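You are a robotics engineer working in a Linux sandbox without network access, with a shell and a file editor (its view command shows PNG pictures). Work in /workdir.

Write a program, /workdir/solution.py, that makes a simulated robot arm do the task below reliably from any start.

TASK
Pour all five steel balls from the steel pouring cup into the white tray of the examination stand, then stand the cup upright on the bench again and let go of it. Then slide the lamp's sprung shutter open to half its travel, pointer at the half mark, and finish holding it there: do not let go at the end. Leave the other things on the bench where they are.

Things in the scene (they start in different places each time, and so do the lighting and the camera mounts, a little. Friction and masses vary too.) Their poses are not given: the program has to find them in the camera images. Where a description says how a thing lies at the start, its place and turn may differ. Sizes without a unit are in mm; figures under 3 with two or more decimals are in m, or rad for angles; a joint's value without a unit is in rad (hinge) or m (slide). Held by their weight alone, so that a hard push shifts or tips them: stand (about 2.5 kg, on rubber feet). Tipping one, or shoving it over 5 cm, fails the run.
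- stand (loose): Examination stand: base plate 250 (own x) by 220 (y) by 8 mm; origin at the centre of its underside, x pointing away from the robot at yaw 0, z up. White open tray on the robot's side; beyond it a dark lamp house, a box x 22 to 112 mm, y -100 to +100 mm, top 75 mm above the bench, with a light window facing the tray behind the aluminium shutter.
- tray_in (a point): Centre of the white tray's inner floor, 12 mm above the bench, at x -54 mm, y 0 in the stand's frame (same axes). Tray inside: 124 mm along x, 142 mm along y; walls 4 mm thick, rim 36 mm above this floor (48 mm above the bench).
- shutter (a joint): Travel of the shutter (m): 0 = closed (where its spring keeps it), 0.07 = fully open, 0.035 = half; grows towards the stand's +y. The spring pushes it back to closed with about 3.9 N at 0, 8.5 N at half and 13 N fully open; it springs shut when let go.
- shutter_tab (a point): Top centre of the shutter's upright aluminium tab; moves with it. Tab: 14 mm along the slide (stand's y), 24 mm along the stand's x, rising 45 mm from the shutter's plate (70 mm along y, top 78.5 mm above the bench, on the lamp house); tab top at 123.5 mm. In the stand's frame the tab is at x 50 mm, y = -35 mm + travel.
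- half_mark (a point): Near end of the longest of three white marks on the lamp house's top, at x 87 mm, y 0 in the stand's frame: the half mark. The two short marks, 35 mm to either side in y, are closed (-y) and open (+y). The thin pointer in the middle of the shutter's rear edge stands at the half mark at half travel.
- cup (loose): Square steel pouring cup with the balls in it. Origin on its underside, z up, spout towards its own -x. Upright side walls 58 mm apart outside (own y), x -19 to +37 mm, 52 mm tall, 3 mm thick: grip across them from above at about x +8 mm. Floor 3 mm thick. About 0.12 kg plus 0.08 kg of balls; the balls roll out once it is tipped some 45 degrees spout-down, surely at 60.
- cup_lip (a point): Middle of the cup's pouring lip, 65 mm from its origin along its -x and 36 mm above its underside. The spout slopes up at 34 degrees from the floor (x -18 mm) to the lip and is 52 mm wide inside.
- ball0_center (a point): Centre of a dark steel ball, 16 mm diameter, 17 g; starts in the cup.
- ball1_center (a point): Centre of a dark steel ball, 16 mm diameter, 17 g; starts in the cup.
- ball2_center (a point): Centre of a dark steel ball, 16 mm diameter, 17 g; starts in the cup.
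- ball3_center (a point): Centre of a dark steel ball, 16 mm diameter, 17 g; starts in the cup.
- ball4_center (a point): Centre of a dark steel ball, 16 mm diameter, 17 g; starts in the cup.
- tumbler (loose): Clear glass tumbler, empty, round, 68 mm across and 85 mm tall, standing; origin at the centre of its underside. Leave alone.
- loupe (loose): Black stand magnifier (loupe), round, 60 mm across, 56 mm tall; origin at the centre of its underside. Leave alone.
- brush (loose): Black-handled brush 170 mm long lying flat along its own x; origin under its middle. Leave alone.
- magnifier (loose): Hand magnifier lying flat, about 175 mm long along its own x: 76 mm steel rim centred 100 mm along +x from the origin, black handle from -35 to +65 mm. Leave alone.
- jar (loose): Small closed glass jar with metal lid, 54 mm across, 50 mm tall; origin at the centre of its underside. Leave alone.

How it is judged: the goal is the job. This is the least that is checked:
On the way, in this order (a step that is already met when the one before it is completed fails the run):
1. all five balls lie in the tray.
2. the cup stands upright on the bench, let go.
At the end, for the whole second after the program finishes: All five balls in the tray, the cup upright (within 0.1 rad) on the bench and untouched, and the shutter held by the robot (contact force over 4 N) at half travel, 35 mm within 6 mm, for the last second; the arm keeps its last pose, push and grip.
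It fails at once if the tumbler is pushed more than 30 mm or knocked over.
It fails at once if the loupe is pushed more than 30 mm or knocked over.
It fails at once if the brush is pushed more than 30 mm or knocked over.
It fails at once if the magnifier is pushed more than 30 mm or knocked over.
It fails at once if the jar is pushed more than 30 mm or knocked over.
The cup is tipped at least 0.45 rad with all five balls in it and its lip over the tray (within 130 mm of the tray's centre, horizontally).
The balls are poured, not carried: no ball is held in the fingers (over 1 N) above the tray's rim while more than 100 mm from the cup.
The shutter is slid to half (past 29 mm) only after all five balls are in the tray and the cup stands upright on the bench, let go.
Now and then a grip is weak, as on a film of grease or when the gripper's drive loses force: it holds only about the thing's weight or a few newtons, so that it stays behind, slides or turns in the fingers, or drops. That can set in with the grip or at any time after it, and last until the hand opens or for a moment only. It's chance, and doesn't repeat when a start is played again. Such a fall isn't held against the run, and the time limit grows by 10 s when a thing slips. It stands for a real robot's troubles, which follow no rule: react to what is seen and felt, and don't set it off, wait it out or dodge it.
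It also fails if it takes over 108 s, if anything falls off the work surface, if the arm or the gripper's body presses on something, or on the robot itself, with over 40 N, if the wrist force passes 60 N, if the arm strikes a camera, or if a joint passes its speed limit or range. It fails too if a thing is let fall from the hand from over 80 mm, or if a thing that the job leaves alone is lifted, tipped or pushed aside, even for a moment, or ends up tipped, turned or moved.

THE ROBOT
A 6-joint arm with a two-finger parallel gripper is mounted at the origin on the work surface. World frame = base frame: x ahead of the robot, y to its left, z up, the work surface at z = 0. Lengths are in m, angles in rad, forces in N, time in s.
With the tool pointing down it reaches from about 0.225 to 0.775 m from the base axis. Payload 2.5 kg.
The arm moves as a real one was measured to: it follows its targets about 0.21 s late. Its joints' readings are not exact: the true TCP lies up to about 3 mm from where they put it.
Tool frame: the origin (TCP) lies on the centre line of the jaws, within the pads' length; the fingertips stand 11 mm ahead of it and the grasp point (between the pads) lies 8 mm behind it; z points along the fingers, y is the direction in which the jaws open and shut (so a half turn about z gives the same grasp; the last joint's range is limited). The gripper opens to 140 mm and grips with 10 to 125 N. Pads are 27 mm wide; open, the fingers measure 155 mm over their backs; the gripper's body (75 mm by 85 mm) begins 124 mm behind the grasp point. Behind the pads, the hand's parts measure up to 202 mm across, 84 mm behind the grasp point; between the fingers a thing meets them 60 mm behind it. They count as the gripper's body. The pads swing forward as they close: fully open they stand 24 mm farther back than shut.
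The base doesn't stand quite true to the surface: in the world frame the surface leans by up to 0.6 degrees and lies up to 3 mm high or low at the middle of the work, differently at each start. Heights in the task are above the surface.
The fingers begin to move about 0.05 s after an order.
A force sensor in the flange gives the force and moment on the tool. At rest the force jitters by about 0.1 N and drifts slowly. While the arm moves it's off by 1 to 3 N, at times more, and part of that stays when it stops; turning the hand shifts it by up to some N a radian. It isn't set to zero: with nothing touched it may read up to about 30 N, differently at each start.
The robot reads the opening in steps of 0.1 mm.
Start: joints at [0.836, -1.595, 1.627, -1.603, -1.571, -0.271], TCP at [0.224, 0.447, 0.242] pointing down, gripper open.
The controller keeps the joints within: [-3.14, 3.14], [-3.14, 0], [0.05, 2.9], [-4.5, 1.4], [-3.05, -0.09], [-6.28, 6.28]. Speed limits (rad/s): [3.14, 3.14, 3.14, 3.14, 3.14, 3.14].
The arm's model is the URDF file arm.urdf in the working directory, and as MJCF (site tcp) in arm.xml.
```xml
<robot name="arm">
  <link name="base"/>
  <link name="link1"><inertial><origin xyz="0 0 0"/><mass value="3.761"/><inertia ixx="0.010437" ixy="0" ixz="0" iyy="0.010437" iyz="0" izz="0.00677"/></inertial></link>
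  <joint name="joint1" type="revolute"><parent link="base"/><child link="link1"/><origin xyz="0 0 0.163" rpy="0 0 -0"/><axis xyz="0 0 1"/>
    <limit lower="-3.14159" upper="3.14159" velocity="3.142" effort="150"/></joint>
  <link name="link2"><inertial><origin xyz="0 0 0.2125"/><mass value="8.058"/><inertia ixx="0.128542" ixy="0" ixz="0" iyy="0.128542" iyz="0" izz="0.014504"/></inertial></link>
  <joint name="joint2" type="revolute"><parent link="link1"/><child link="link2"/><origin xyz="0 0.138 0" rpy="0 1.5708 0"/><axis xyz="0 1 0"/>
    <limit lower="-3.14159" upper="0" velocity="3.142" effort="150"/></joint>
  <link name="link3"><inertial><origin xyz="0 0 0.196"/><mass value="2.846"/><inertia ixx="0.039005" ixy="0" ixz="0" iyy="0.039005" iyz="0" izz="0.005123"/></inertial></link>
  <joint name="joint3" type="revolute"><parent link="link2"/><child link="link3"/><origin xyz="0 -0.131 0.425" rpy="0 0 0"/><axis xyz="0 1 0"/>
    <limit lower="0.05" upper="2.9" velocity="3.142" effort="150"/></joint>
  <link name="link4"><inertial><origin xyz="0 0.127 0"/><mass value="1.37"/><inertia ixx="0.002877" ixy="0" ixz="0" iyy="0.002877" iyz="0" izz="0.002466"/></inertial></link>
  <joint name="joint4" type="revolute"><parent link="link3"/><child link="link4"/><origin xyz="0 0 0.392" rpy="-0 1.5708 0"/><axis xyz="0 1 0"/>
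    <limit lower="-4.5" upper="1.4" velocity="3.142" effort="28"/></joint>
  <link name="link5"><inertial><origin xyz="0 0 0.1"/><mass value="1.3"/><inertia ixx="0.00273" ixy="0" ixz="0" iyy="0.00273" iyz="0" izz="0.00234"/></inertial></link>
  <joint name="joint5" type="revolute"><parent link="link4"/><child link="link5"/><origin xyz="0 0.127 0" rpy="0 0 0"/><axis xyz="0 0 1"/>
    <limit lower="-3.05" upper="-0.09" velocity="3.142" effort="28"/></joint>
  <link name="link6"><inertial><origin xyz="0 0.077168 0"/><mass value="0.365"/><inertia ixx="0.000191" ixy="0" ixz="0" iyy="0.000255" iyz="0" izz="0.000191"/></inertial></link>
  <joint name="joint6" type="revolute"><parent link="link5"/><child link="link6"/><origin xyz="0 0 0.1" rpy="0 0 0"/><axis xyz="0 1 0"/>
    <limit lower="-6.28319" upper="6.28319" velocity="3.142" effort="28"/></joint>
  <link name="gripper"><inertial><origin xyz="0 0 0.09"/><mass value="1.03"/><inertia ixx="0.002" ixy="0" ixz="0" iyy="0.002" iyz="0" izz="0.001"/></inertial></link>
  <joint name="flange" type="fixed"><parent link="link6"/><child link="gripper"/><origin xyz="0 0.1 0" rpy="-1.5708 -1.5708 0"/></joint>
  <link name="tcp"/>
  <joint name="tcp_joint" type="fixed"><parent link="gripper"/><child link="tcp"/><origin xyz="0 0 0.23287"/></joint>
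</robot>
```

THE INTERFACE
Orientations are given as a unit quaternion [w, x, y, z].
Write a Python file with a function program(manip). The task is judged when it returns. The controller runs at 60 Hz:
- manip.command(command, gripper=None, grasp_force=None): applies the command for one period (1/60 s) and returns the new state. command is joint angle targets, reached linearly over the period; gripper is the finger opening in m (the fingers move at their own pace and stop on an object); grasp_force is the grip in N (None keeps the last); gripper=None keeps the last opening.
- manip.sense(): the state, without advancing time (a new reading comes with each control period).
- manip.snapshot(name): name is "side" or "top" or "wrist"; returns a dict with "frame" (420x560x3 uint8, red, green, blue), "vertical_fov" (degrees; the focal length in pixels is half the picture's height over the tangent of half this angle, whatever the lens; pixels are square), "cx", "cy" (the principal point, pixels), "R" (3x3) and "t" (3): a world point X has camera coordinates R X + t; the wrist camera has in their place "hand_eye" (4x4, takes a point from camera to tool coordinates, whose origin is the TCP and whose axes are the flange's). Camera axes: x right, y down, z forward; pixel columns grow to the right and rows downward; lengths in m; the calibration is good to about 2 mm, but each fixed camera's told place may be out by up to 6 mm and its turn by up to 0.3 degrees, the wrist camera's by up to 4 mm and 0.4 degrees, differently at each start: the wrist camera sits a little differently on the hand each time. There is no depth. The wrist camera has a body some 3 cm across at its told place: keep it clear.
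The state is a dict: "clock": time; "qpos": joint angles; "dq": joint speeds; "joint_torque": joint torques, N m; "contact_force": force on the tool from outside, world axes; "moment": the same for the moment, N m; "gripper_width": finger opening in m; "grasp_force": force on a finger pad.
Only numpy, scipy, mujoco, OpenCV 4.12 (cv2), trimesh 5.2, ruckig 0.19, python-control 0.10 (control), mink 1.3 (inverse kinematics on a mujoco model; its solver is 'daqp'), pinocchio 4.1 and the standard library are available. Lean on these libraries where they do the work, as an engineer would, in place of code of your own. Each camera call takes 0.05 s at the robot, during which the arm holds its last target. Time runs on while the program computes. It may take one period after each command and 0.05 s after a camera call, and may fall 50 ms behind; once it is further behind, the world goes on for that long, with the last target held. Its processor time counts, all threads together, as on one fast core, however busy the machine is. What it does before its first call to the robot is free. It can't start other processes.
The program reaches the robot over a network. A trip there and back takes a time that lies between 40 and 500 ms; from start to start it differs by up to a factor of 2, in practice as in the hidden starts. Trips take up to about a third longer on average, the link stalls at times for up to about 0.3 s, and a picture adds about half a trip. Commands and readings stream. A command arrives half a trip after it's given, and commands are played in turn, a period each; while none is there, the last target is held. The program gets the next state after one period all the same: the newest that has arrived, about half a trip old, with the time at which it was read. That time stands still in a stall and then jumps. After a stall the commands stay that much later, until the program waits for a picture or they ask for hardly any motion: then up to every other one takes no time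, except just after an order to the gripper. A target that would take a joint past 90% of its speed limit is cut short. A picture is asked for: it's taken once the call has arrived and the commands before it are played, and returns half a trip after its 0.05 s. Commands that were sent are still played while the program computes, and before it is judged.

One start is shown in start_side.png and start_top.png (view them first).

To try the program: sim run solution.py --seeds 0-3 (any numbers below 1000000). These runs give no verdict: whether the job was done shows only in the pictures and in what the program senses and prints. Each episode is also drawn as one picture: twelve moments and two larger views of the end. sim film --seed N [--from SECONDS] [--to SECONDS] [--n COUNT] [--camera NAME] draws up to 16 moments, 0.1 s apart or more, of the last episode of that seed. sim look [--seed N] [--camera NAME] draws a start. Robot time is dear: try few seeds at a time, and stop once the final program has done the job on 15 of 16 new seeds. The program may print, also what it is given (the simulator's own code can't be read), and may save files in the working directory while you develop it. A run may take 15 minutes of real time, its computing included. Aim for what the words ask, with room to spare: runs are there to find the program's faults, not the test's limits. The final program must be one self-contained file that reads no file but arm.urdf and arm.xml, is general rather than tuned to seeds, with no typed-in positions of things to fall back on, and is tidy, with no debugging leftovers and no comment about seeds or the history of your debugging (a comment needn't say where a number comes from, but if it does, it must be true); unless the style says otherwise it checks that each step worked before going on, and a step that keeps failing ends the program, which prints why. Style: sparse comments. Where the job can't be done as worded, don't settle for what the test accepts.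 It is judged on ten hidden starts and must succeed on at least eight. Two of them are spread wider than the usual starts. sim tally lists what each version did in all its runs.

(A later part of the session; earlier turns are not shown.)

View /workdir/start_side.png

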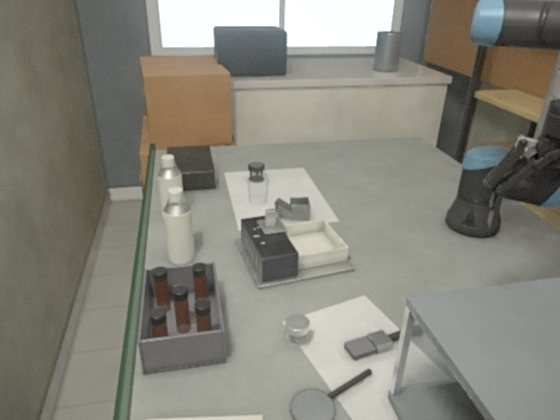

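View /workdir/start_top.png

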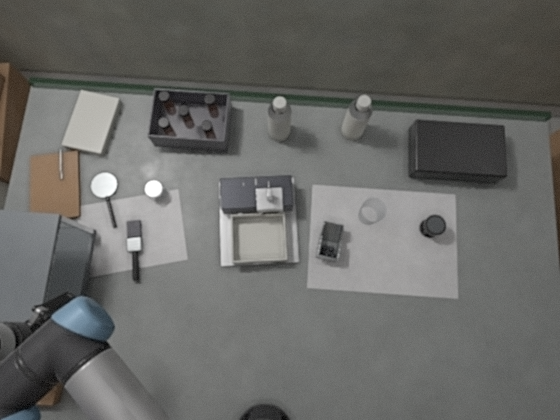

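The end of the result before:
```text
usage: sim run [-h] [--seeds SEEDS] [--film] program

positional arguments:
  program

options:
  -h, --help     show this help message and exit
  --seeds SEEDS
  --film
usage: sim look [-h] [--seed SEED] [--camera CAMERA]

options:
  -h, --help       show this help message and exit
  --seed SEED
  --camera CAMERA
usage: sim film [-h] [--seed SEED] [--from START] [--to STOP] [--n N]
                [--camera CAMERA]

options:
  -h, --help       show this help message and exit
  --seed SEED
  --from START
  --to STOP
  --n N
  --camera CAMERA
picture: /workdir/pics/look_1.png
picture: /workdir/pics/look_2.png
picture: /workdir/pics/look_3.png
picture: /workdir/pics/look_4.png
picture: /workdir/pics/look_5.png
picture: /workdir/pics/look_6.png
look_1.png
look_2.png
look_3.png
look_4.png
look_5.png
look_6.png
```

```bash
cd /workdir; for s in 6 7 8 9 10 11; do sim look --seed $s --camera top; done; sim look --seed 0 --camera wrist; sim look --seed 1 --camera side; python -c "
import cv2,numpy as np
im=[cv2.imread(f'pics/look_{i}.png') for i in range(1,15)]
print([i.shape for i in im])
cv2.imwrite('m.png',np.vstack([np.hstack(im[i:i+3]) for i in (0,3,6,9)]))
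cv2.imwrite('m2.png',np.hstack(im[12:14]))
"
```

View /workdir/m.png

View /workdir/m2.png

```text
picture: /workdir/pics/look_7.png
picture: /workdir/pics/look_8.png
picture: /workdir/pics/look_9.png
picture: /workdir/pics/look_10.png
picture: /workdir/pics/look_11.png
picture: /workdir/pics/look_12.png
picture: /workdir/pics/look_13.png
picture: /workdir/pics/look_14.png
[(420, 560, 3), (420, 560, 3), (420, 560, 3), (420, 560, 3), (420, 560, 3), (420, 560, 3), (420, 560, 3), (420, 560, 3), (420, 560, 3), (420, 560, 3), (420, 560, 3), (420, 560, 3), (420, 560, 3), (420, 560, 3)]
```

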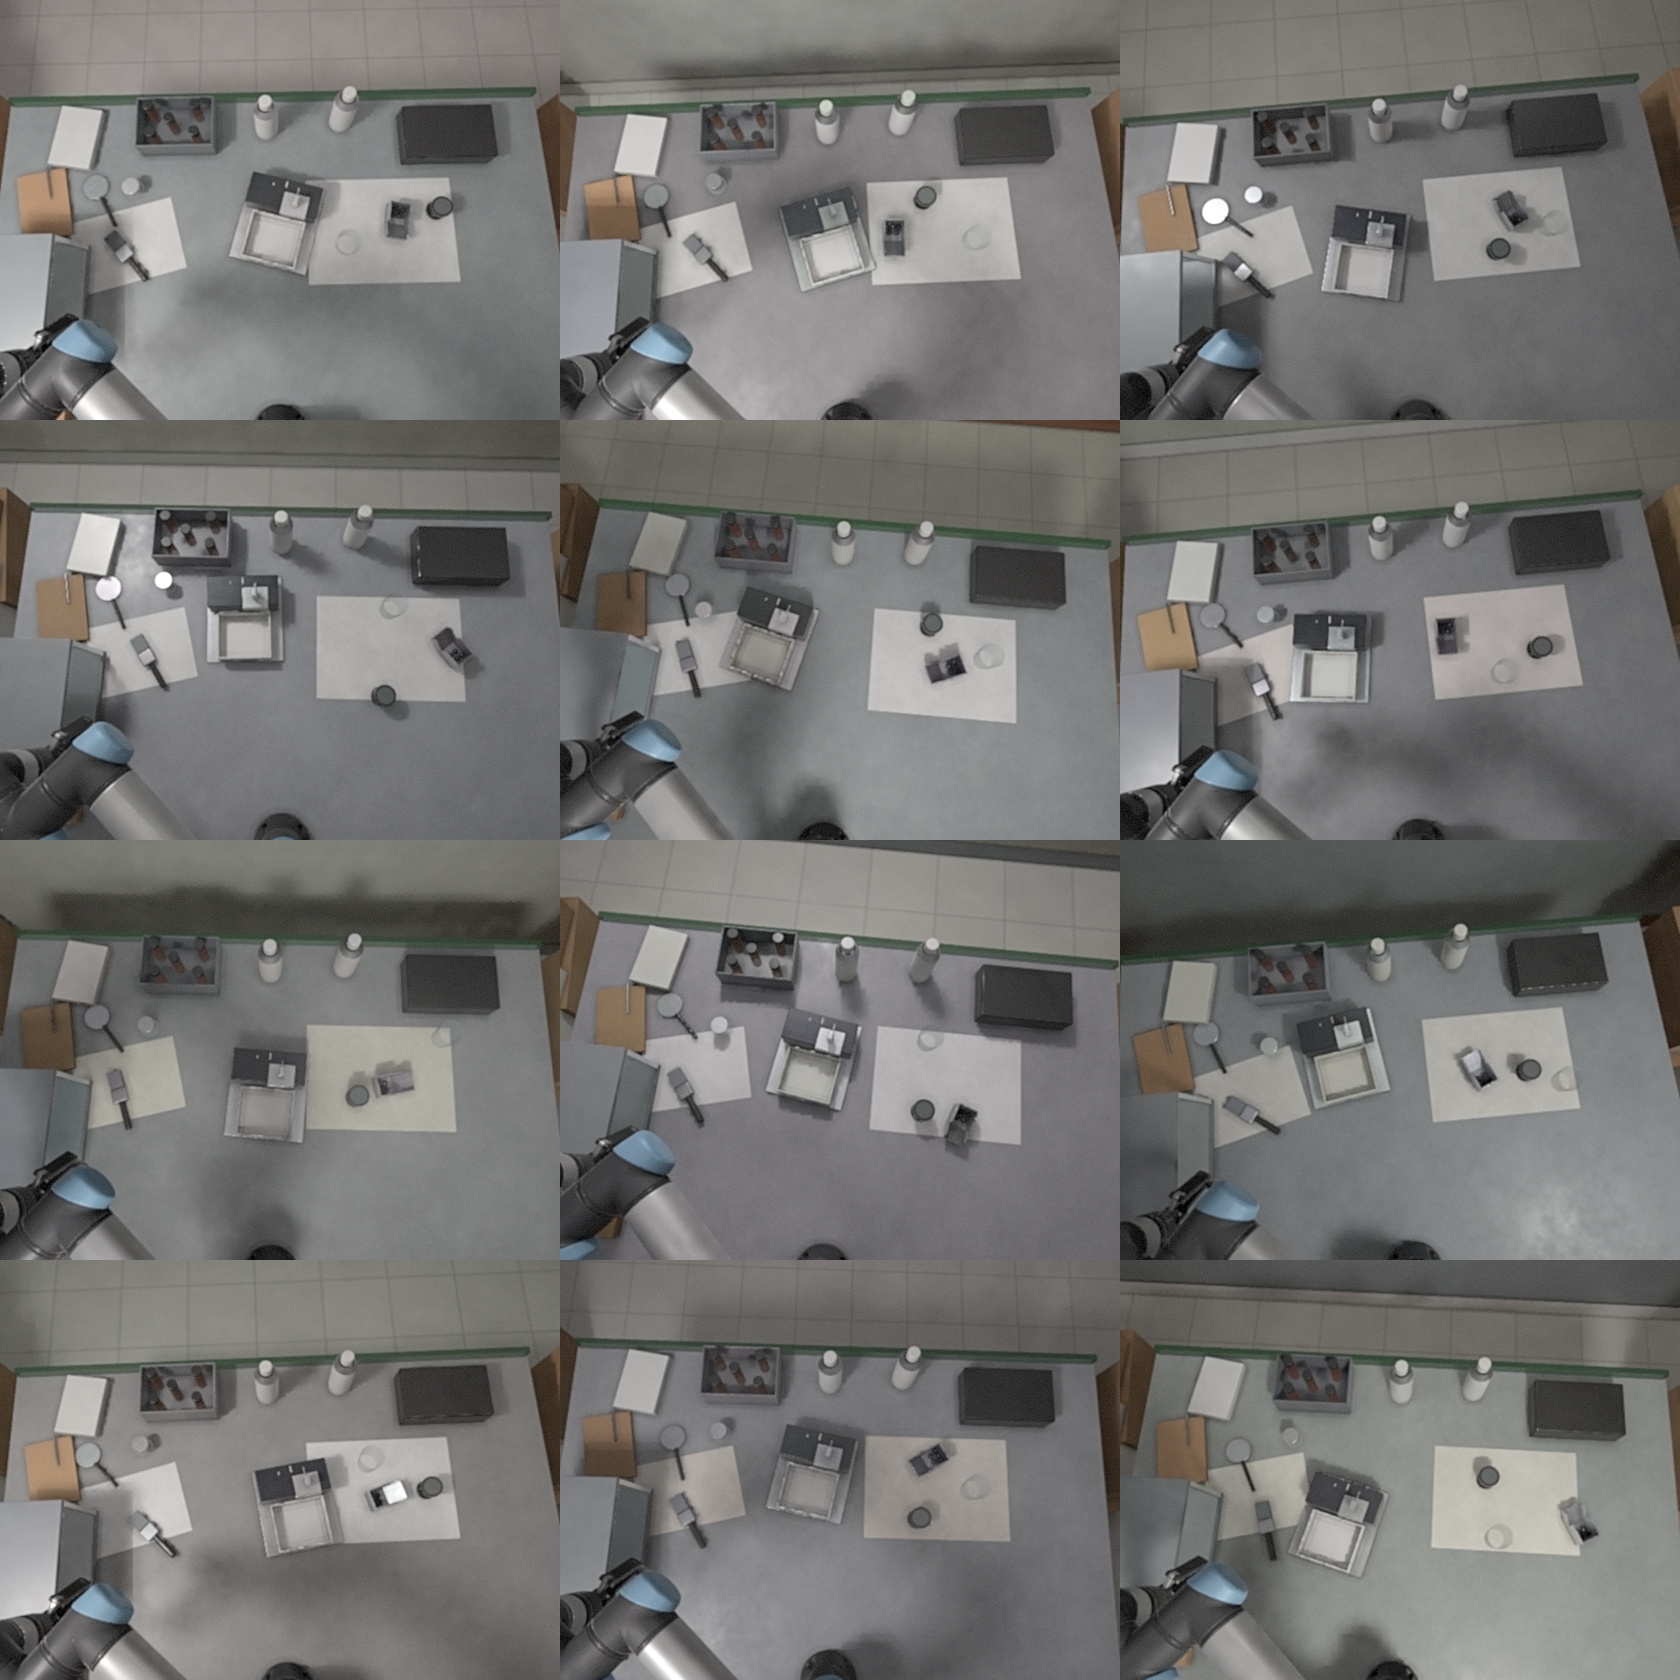

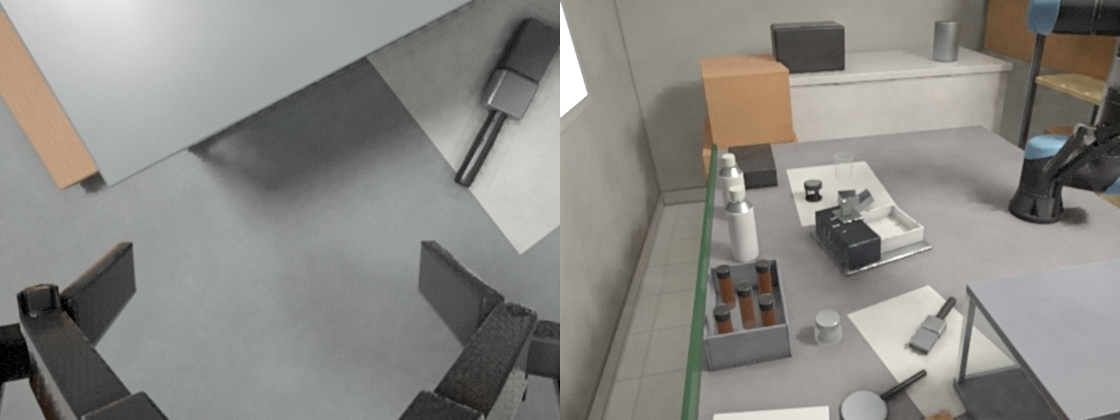

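```bash
cd /workdir; mkdir -p dev data; cat > dev/p0.py <<'E'
import numpy as np, pickle
def program(m):
    np.set_printoptions(precision=4,suppress=True)
    print(m.sense())
    for n in ('top','side','wrist'):
        s=m.snapshot(n); print(n,{k:v for k,v in s.items() if k!='frame'}, m.sense()['clock'])
        if 'R' in s: print('pos',-np.array(s['R']).T@s['t'])
E
sim run dev/p0.py --seeds 0; sim tally
```

```text
seed 0: ran (2.37 s)
  peaks (forces smoothed over 0.04 s; joint_speed as a share of its limit): {'wrist_N': 0.02, 'joint_speed': 0.0}
  printed:
    {'clock': 0.0, 'qpos': array([ 0.8357, -1.5945,  1.6272, -1.6035, -1.5708, -0.2713]), 'dq': array([ 0.0014, -0.0007, -0.0023, -0.0013, -0.0019, -0.    ]), 'joint_torque': array([ -0.0167, -22.8751, -23.702 ,  -2.6496,  -0.0164,   0.0055]), 'contact_force': array([  4.4883,   8.3721, -14.0071]), 'moment': array([ 0.1948, -0.252 , -0.0872]), 'grasp_force': 0.0, 'gripper_width': 0.139995}
    top {'vertical_fov': 52.00818990017866, 'cx': 276.61084413698774, 'cy': 206.5901267463297, 'R': array([[-0.0243, -0.9997, -0.0078],
           [-0.9747,  0.0255, -0.222 ],
           [ 0.2222,  0.0022, -0.975 ]]), 't': array([0.0104, 0.5928, 1.1102])} 0.2583
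    pos [ 0.3314 -0.0072  1.2142]
    side {'vertical_fov': 50.46958952774264, 'cx': 281.37113343091573, 'cy': 207.13683575204422, 'R': array([[-0.9811,  0.1926,  0.0199],
           [ 0.0724,  0.4602, -0.8849],
           [-0.1796, -0.8667, -0.4654]]), 't': array([0.5752, 0.0459, 1.2933])} 0.6083
    pos [0.7932 0.989  0.6311]
    wrist {'vertical_fov': 52.49834431709093, 'cx': 274.36870967807647, 'cy': 204.9075286997213, 'hand_eye': array([[-0.0008, -0.9748, -0.2232,  0.074 ],
           [ 1.    , -0.0006, -0.0006,  0.0011],
           [ 0.0005, -0.2232,  0.9748, -0.213 ],
           [ 0.    ,  0.    ,  0.    ,  1.    ]])} 0.9667
1 run
version 1, dev/p0.py: 1 runs, on seeds 0; peak wrist force 0 N, highest fall 0 mm, largest shift of a thing to be left alone 0 mm
The program as it stands hasn't run.
```

```bash
cd /workdir; cat > dev/core.py <<'E'
import numpy as np, mujoco, mink, pickle, time
from scipy.spatial.transform import Rotation as Rot
class Kin:
    def __init__(s):
        s.m=mujoco.MjModel.from_xml_path('arm.xml'); s.c=mink.Configuration(s.m)
        s.t=mink.FrameTask('tcp','site',1.0,0.3,lm_damping=1e-6)
    def fk(s,q):
        s.c.update(np.array(q)); return s.c.get_transform_frame_to_world('tcp','site').as_matrix()
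    def ik(s,T,q):
        s.c.update(np.array(q)); s.t.set_target(mink.SE3.from_matrix(T))
        for i in range(40):
            if np.abs(s.t.compute_error(s.c)).max()<2e-5: return s.c.q.copy()
            v=mink.solve_ik(s.c,[s.t],1.0,'daqp',damping=1e-6)
            s.c.integrate_inplace(v*min(1,0.5/np.abs(v).max()),1.0)
        return None
def down(p,yaw):
    T=np.eye(4);c,s=np.cos(yaw),np.sin(yaw)
    T[:3,:3]=[[c,s,0],[s,-c,0],[0,0,-1]];T[:3,3]=p;return T
E
cat > dev/t.py <<'E'
import sys; sys.path.insert(0,'dev')
from core import *
np.set_printoptions(precision=3,suppress=True)
k=Kin(); q0=[0.836, -1.595, 1.627, -1.603, -1.571, -0.271]
print(k.fk(q0))
t=time.time()
for p,y in [((.45,0,.2),0),((.45,-.35,.3),0),((.6,-.45,.15),0),((.6,-.45,.3),0)]: print(k.ik(down(p,y),q0))
print(time.time()-t)
for x,y in [(.38,-.1),(.38,.2),(.6,-.1),(.6,.2)]:
  for sy in (-.4,0,.4):
    q=q0
    for a in np.linspace(0,1.2,8):
        T=down((x,y,.11),np.pi/2-.25+sy); T[:3,:3]=T[:3,:3]@Rot.from_euler('y',a).as_matrix()
        q=k.ik(T,q)
    print(x,y,sy,q,T[:3,2])
E
python dev/t.py
```

```text
[[ 0.447  0.894  0.     0.223]
 [ 0.894 -0.447  0.     0.447]
 [ 0.     0.    -1.     0.242]
 [ 0.     0.     0.     1.   ]]
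[-0.302 -1.71   1.841 -1.701 -1.571 -0.302]
[-0.898 -1.417  1.289 -1.443 -1.571 -0.898]
[-0.823 -0.951  1.018 -1.637 -1.571 -0.823]
[-0.823 -0.871  0.493 -1.193 -1.571 -0.823]
0.010843992233276367
0.38 -0.1 -0.4 [-1.409 -1.48   2.234 -1.269 -0.829 -2.777] [ 0.564  0.742 -0.362]
0.38 -0.1 0 [-1.193 -1.247  1.923 -1.124 -0.991 -2.884] [ 0.231  0.903 -0.362]
0.38 -0.1 0.4 [-0.991 -1.067  1.64  -0.977 -1.172 -2.977] [-0.139  0.922 -0.362]
0.38 0.2 -0.4 [-0.984 -2.261  2.784 -1.394 -0.494 -2.334] [ 0.564  0.742 -0.362]
0.38 0.2 0 [-0.753 -1.69   2.473 -1.462 -0.615 -2.559] [ 0.231  0.903 -0.362]
0.38 0.2 0.4 [-0.555 -1.387  2.127 -1.281 -0.782 -2.739] [-0.139  0.922 -0.362]
0.6 -0.1 -0.4 [-0.951 -1.196  1.946 -1.669 -0.473 -2.279] [ 0.564  0.742 -0.362]
0.6 -0.1 0 [-0.858 -0.946  1.465 -1.116 -0.7   -2.662] [ 0.231  0.903 -0.362]
0.6 -0.1 0.4 [-0.738 -0.679  0.963 -0.749 -0.942 -2.855] [-0.139  0.922 -0.362]
0.6 0.2 -0.4 [-0.442 -1.158  2.38  -3.281 -0.423 -1.044] [ 0.564  0.742 -0.362]
0.6 0.2 0 [-0.444 -1.196  2.005 -1.919 -0.416 -2.068] [ 0.231  0.903 -0.362]
0.6 0.2 0.4 [-0.37  -0.96   1.501 -1.205 -0.628 -2.577] [-0.139  0.922 -0.362]
```

```bash
cd /workdir; cat dev/core.py > dev/p1.py; cat >> dev/p1.py <<'E'
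def program(m):
    k=Kin(); q=np.array(m.sense()['qpos']); out=[]
    def shot(n):
        s=dict(m.snapshot(n)); s['name']=n; s['state']=m.sense(); s['T']=k.fk(s['state']['qpos']); s['Tc']=k.fk(q); out.append(s)
    log=[]
    def go(T,g=None,t=None):
        nonlocal q
        q1=k.ik(T,q); n=int(60*max(.8,np.abs(q1-q).max()*1.875/1.5))
        for i in range(1,n+1):
            u=i/n; u=u**3*(10-15*u+6*u*u); c=q+(q1-q)*u; log.append((c,m.command(c,gripper=g)))
        q=q1
        for i in range(40): log.append((q,m.command(q)))
    shot('top');shot('side')
    go(down((.27,.36,.30),1.0))
    go(down((.48,0.03,.22),0));shot('wrist')
    go(down((.48,-.25,.22),0));shot('wrist')
    go(down((.46,-.42,.22),0));shot('wrist')
    go(down((.52,-.35,.18),-1.57),.076);shot('wrist')
    go(down((.56,0.03,.18),-1.57),0.0);shot('wrist')
    pickle.dump((out,log),open('data/s_%d.pkl'%int(time.time()*10),'wb'))
E
sim run dev/p1.py --seeds 0-7; ls data
```

```text
seed 0: ran (14.2 s)
  peaks (forces smoothed over 0.04 s; joint_speed as a share of its limit): {'wrist_N': 3.66, 'joint_speed': 0.47}
seed 1: ran (13.82 s)
  peaks (forces smoothed over 0.04 s; joint_speed as a share of its limit): {'wrist_N': 3.67, 'joint_speed': 0.47}
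seed 2: ran (15.1 s)
  peaks (forces smoothed over 0.04 s; joint_speed as a share of its limit): {'wrist_N': 3.66, 'joint_speed': 0.47}
seed 3: ran (14.42 s)
  peaks (forces smoothed over 0.04 s; joint_speed as a share of its limit): {'wrist_N': 3.67, 'joint_speed': 0.47}
seed 4: ran (14.28 s)
  peaks (forces smoothed over 0.04 s; joint_speed as a share of its limit): {'wrist_N': 3.67, 'joint_speed': 0.47}
seed 5: ran (13.95 s)
  peaks (forces smoothed over 0.04 s; joint_speed as a share of its limit): {'wrist_N': 3.67, 'joint_speed': 0.47}
seed 6: ran (14.78 s)
  peaks (forces smoothed over 0.04 s; joint_speed as a share of its limit): {'wrist_N': 3.67, 'joint_speed': 0.47}
seed 7: ran (14.37 s)
  peaks (forces smoothed over 0.04 s; joint_speed as a share of its limit): {'wrist_N': 3.72, 'joint_speed': 0.47}
seed 0 drawn, picture: /workdir/pics/film_9_0.png
seed 1 drawn, picture: /workdir/pics/film_9_1.png
seed 2 drawn, picture: /workdir/pics/film_9_2.png
seed 3 drawn, picture: /workdir/pics/film_9_3.png
seed 4 drawn, picture: /workdir/pics/film_9_4.png
seed 5 drawn, picture: /workdir/pics/film_9_5.png
seed 6 drawn, picture: /workdir/pics/film_9_6.png
seed 7 drawn, picture: /workdir/pics/film_9_7.png
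8 run
s_17992229020.pkl
s_17992229031.pkl
s_17992229033.pkl
s_17992229037.pkl
s_17992229211.pkl
s_17992229215.pkl
s_17992229220.pkl
s_17992229255.pkl
```

```bash
cd /workdir; cat > dev/t.py <<'E'
import pickle,glob,cv2,numpy as np
np.set_printoptions(precision=4,suppress=True,linewidth=160)
rows=[]
for f in sorted(glob.glob('data/s_*.pkl')):
    out,log=pickle.load(open(f,'rb'))
    rows.append(np.hstack([out[i]['frame'][:,:,::-1] for i in (2,3,5,6)]))
    print(f,log[-1][1]['clock'],out[2]['vertical_fov'],out[2]['hand_eye'][:3,3],[np.round((o['T'][:3,3]-o['Tc'][:3,3])*1e3,1) for o in out[2:]])
cv2.imwrite('m.png',np.vstack(rows[:4]));cv2.imwrite('m2.png',np.vstack(rows[4:]))
for c,s in log[60:240:6]: print(round(s['clock'],3),c[0].round(4),s['qpos'][0].round(4),s['contact_force'])
E
python dev/t.py
```

View /workdir/m.png

View /workdir/m2.png

```text
data/s_17992229020.pkl 12.4417 52.49834431709093 [ 0.074   0.0011 -0.213 ] [array([ 0.,  0., -0.]), array([-0.,  0., -0.]), array([-0.,  0.,  0.]), array([ 0.,  0., -0.]), array([ 0., -0.,  0.])]
data/s_17992229031.pkl 12.1333 52.49834431709093 [ 0.074   0.0011 -0.213 ] [array([-0.,  0.,  0.]), array([ 0.,  0., -0.]), array([0., 0., 0.]), array([-0., -0., -0.]), array([ 0., -0.,  0.])]
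data/s_17992229033.pkl 12.6167 52.49834431709093 [ 0.074   0.0011 -0.213 ] [array([0., 0., 0.]), array([ 0.,  0., -0.]), array([0., 0., 0.]), array([0., 0., 0.]), array([ 0., -0., -0.])]
data/s_17992229037.pkl 13.175 52.49834431709093 [ 0.074   0.0011 -0.213 ] [array([0., 0., 0.]), array([-0.,  0., -0.]), array([ 0., -0., -0.]), array([0., 0., 0.]), array([ 0., -0.,  0.])]
data/s_17992229211.pkl 12.5833 52.49834431709093 [ 0.074   0.0011 -0.213 ] [array([-0.,  0., -0.]), array([ 0.,  0., -0.]), array([-0.,  0., -0.]), array([0., 0., 0.]), array([ 0., -0., -0.])]
data/s_17992229215.pkl 12.5 52.49834431709093 [ 0.074   0.0011 -0.213 ] [array([-0.,  0.,  0.]), array([ 0.,  0., -0.]), array([-0., -0.,  0.]), array([ 0., -0.,  0.]), array([ 0., -0.,  0.])]
data/s_17992229220.pkl 12.2333 52.49834431709093 [ 0.074   0.0011 -0.213 ] [array([-0.,  0., -0.]), array([0., 0., 0.]), array([-0.,  0., -0.]), array([0., 0., 0.]), array([-0., -0., -0.])]
data/s_17992229255.pkl 12.9167 52.49834431709093 [ 0.074   0.0011 -0.213 ] [array([ 0., -0.,  0.]), array([0., 0., 0.]), array([-0.,  0., -0.]), array([0., 0., 0.]), array([ 0., -0., -0.])]
1.775 0.6249 0.6677 [-4.536  11.2867  0.9849]
1.867 0.6249 0.646 [-4.3113 10.3627  1.7717]
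1.967 0.6249 0.6337 [-3.9809 10.6834  0.7117]
2.075 0.6249 0.6282 [-4.2515 11.1438  1.0594]
2.175 0.6249 0.6262 [-4.0883 11.258   0.8005]
2.275 0.6241 0.6254 [-4.1004 11.4378  1.0462]
2.375 0.6053 0.6251 [-4.1271 11.4088  0.7377]
2.475 0.5477 0.625 [-4.2919 11.5963  0.7887]
2.575 0.4476 0.6249 [-4.1503 11.5535  1.0474]
2.667 0.3141 0.6231 [-4.2773 12.14    1.396 ]
2.775 0.1648 0.607 [-5.5039 10.9207  2.4479]
2.875 0.0209 0.5641 [-6.1868 12.2263  1.181 ]
2.975 -0.0977 0.4862 [-6.9677 11.4805  0.9394]
3.075 -0.177 0.3757 [-1.8436 13.6288  3.0357]
3.175 -0.2136 0.2439 [-0.4223 13.9811  3.6578]
3.275 -0.2199 0.1075 [-1.3548  5.8643  1.6842]
3.375 -0.2199 -0.0155 [-0.6469  7.4575  1.6889]
3.475 -0.2199 -0.1101 [-1.0236  5.9836  1.4113]
3.575 -0.2199 -0.1696 [-0.8     3.6745  0.7796]
3.675 -0.2199 -0.1991 [-1.5285  6.5567 -0.7974]
3.775 -0.2199 -0.2116 [-1.4246  5.8275  1.5769]
3.867 -0.2199 -0.2165 [-1.1129  6.4937  0.2676]
4.417 -0.2203 -0.2199 [-0.8554  6.7506  1.0595]
4.517 -0.2381 -0.2199 [-0.99    6.7428  0.9068]
4.617 -0.2976 -0.2199 [-0.9562  6.73    1.1543]
4.717 -0.3969 -0.2199 [-0.8553  6.8817  1.0976]
4.817 -0.5149 -0.2218 [-0.951   7.9861  1.4098]
4.917 -0.6232 -0.237 [-0.6641  9.1621  0.7341]
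5.017 -0.6974 -0.2805 [-0.173  10.6607  2.1969]
5.117 -0.7278 -0.3567 [2.3404 7.4381 0.0904]
```

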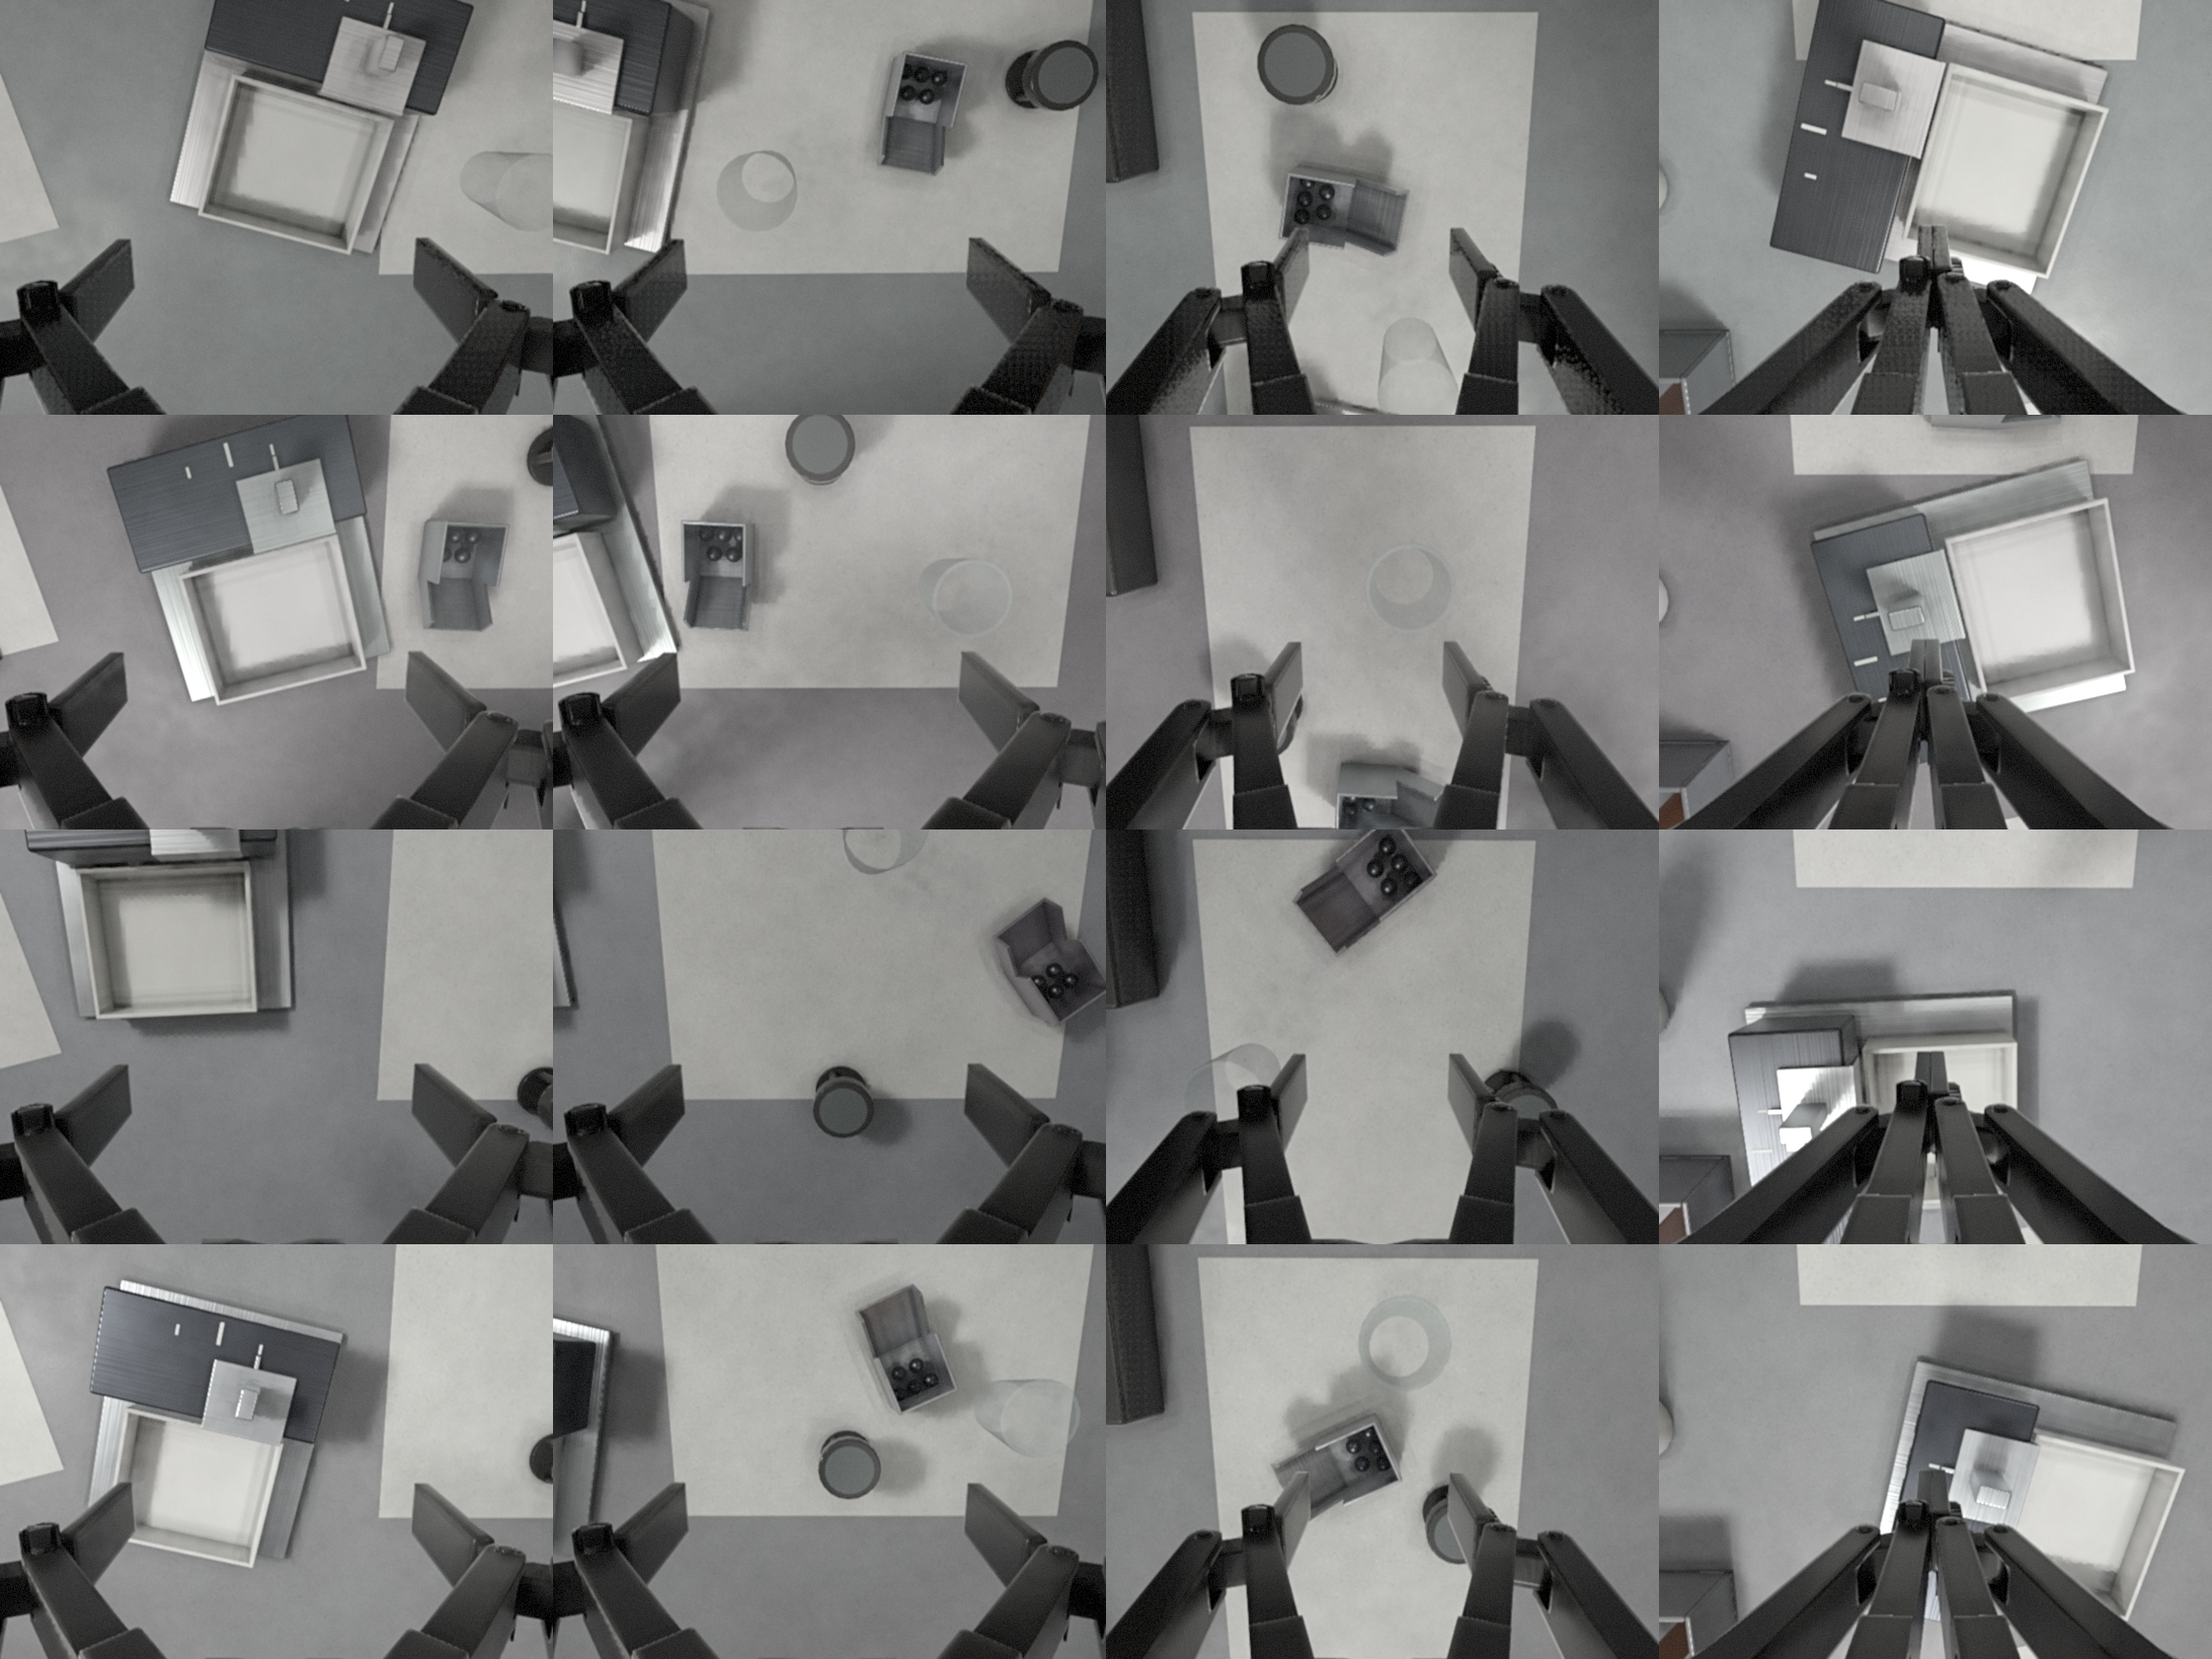

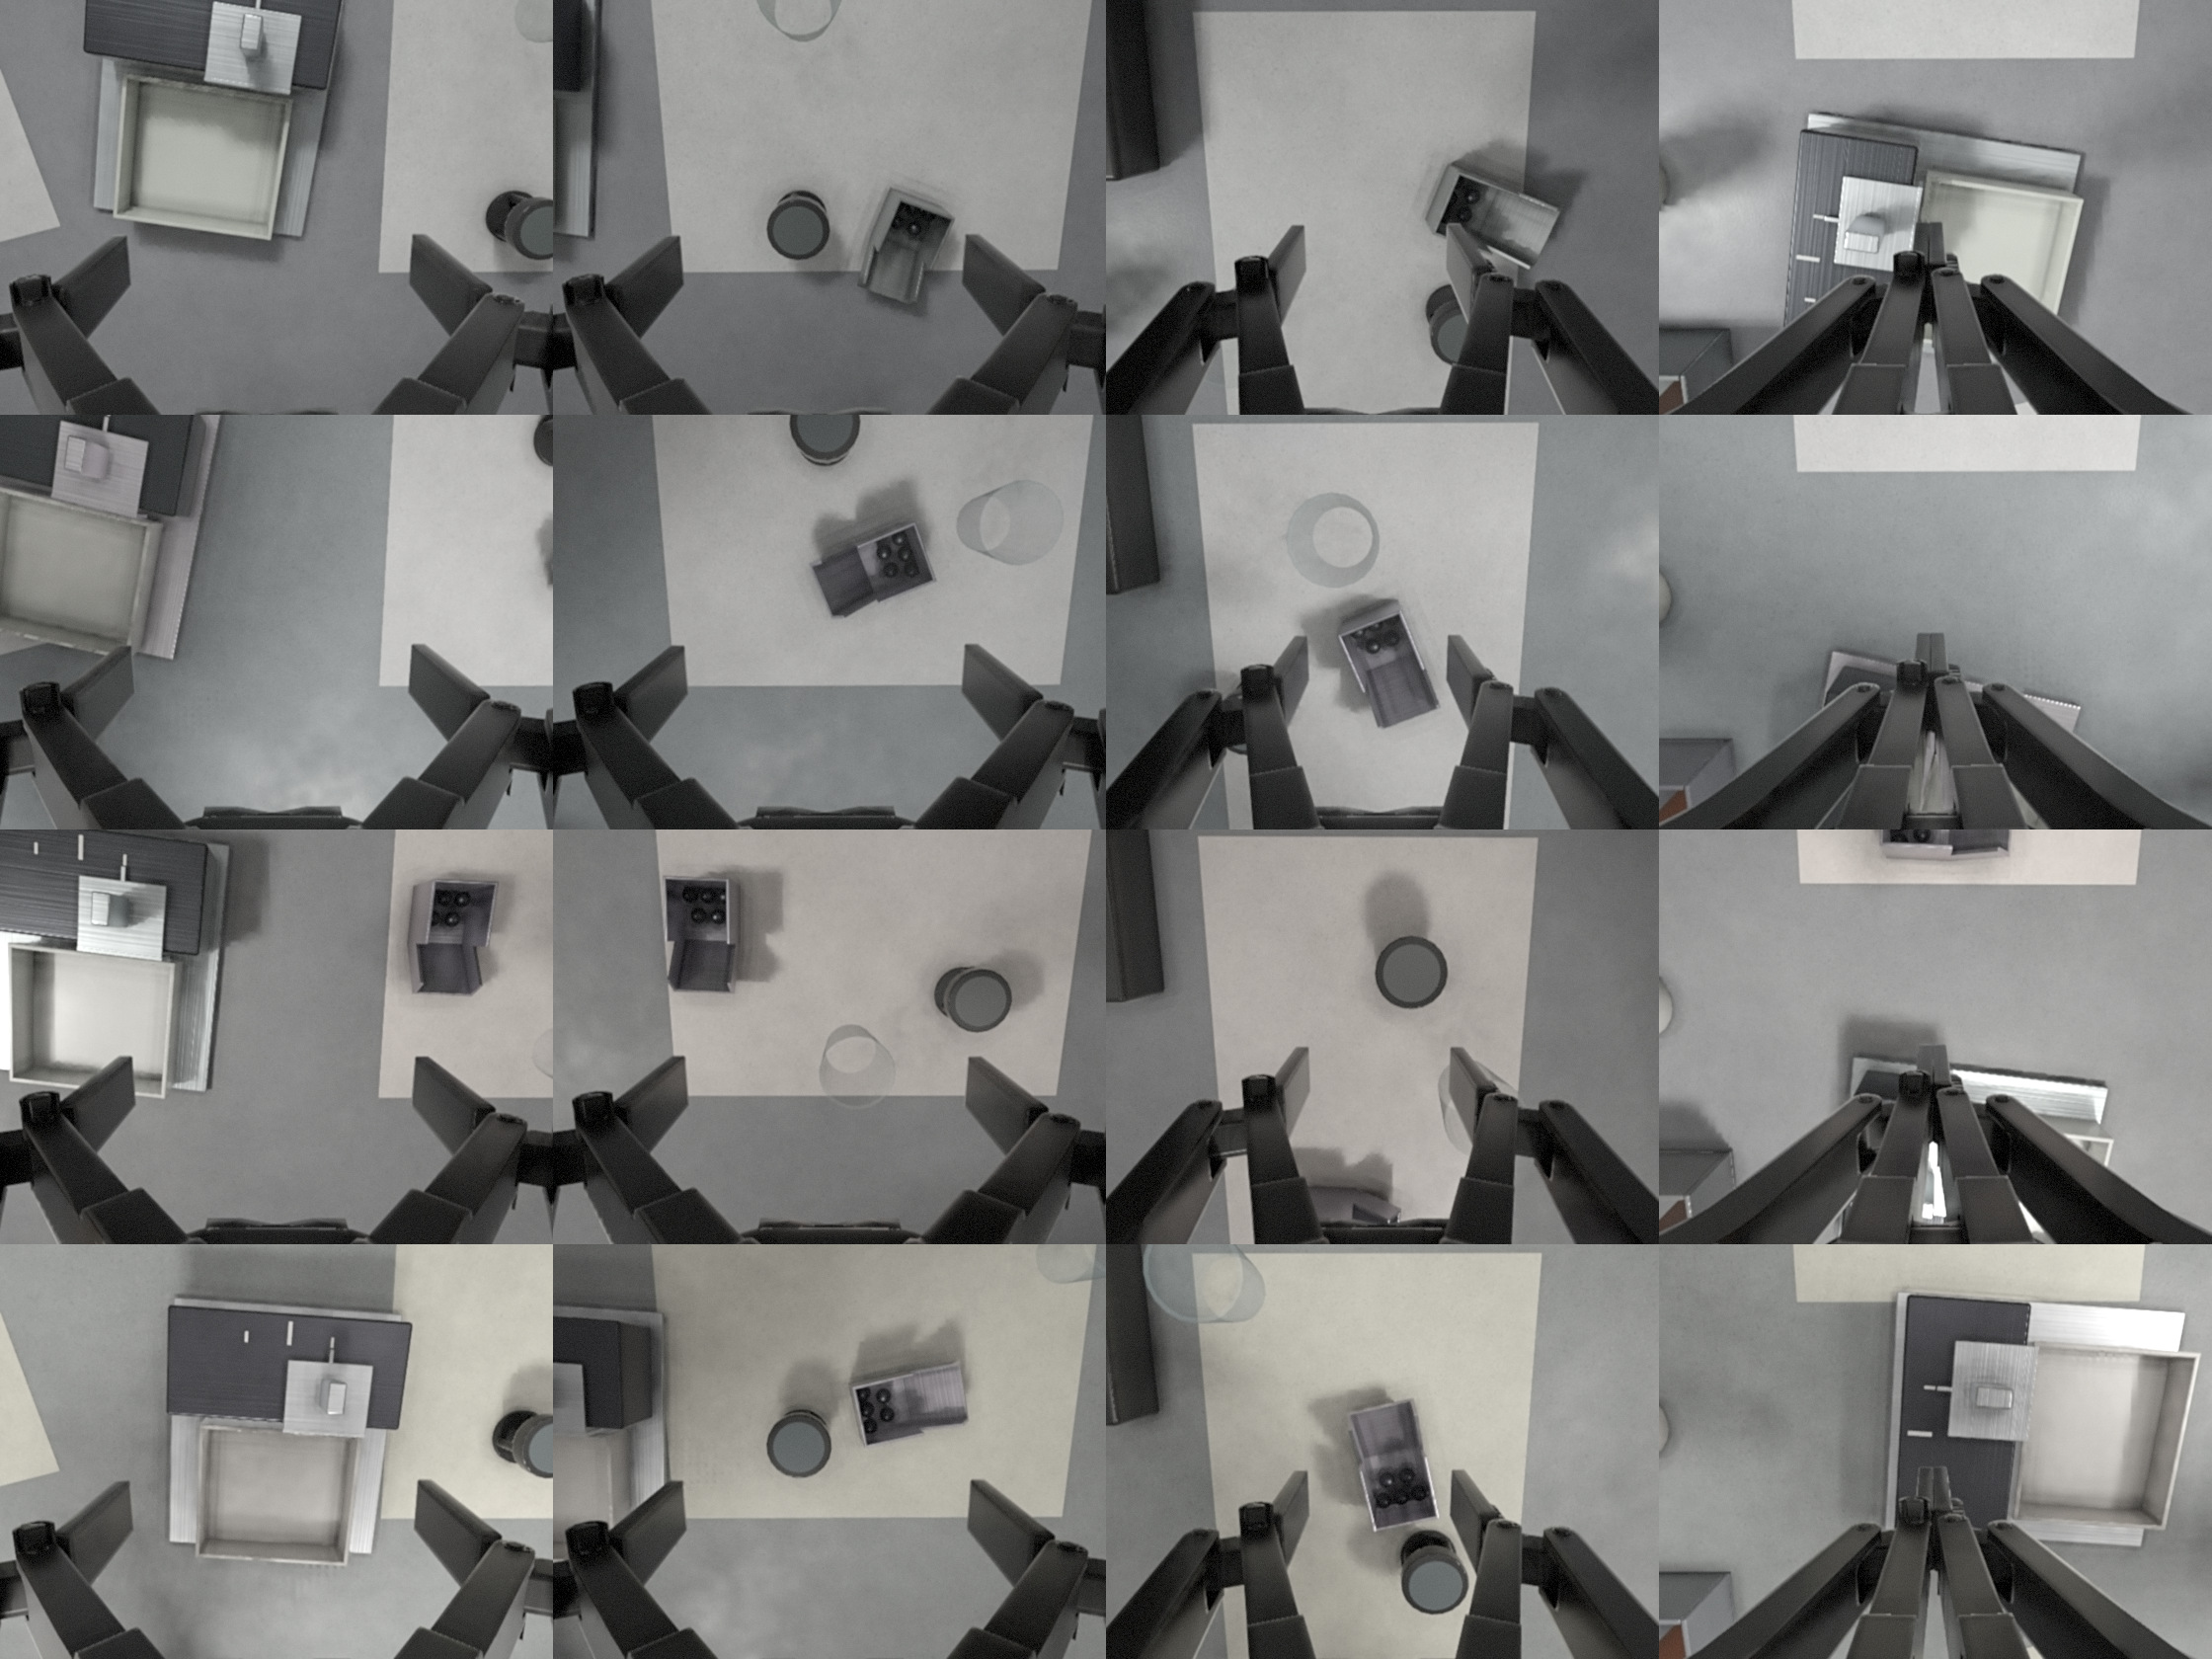

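```bash
cd /workdir; cat > dev/t.py <<'E'
import pickle,glob,cv2,numpy as np
D=[pickle.load(open(f,'rb'))[0] for f in sorted(glob.glob('data/s_*.pkl'))]
def c(i,j,x,y,r=80): 
    im=cv2.copyMakeBorder(D[i][j]['frame'][:,:,::-1],r,r,r,r,0)
    return cv2.resize(im[y:y+2*r,x:x+2*r],(560,560),interpolation=cv2.INTER_CUBIC)
cv2.imwrite('m.png',np.vstack([np.hstack([c(1,2,470,160),c(2,3,495,135),c(4,3,360,245)]),np.hstack([c(6,2,460,110),c(3,2,245,125),c(7,6,320,150)])]))
E
python dev/t.py
```

View /workdir/m.png

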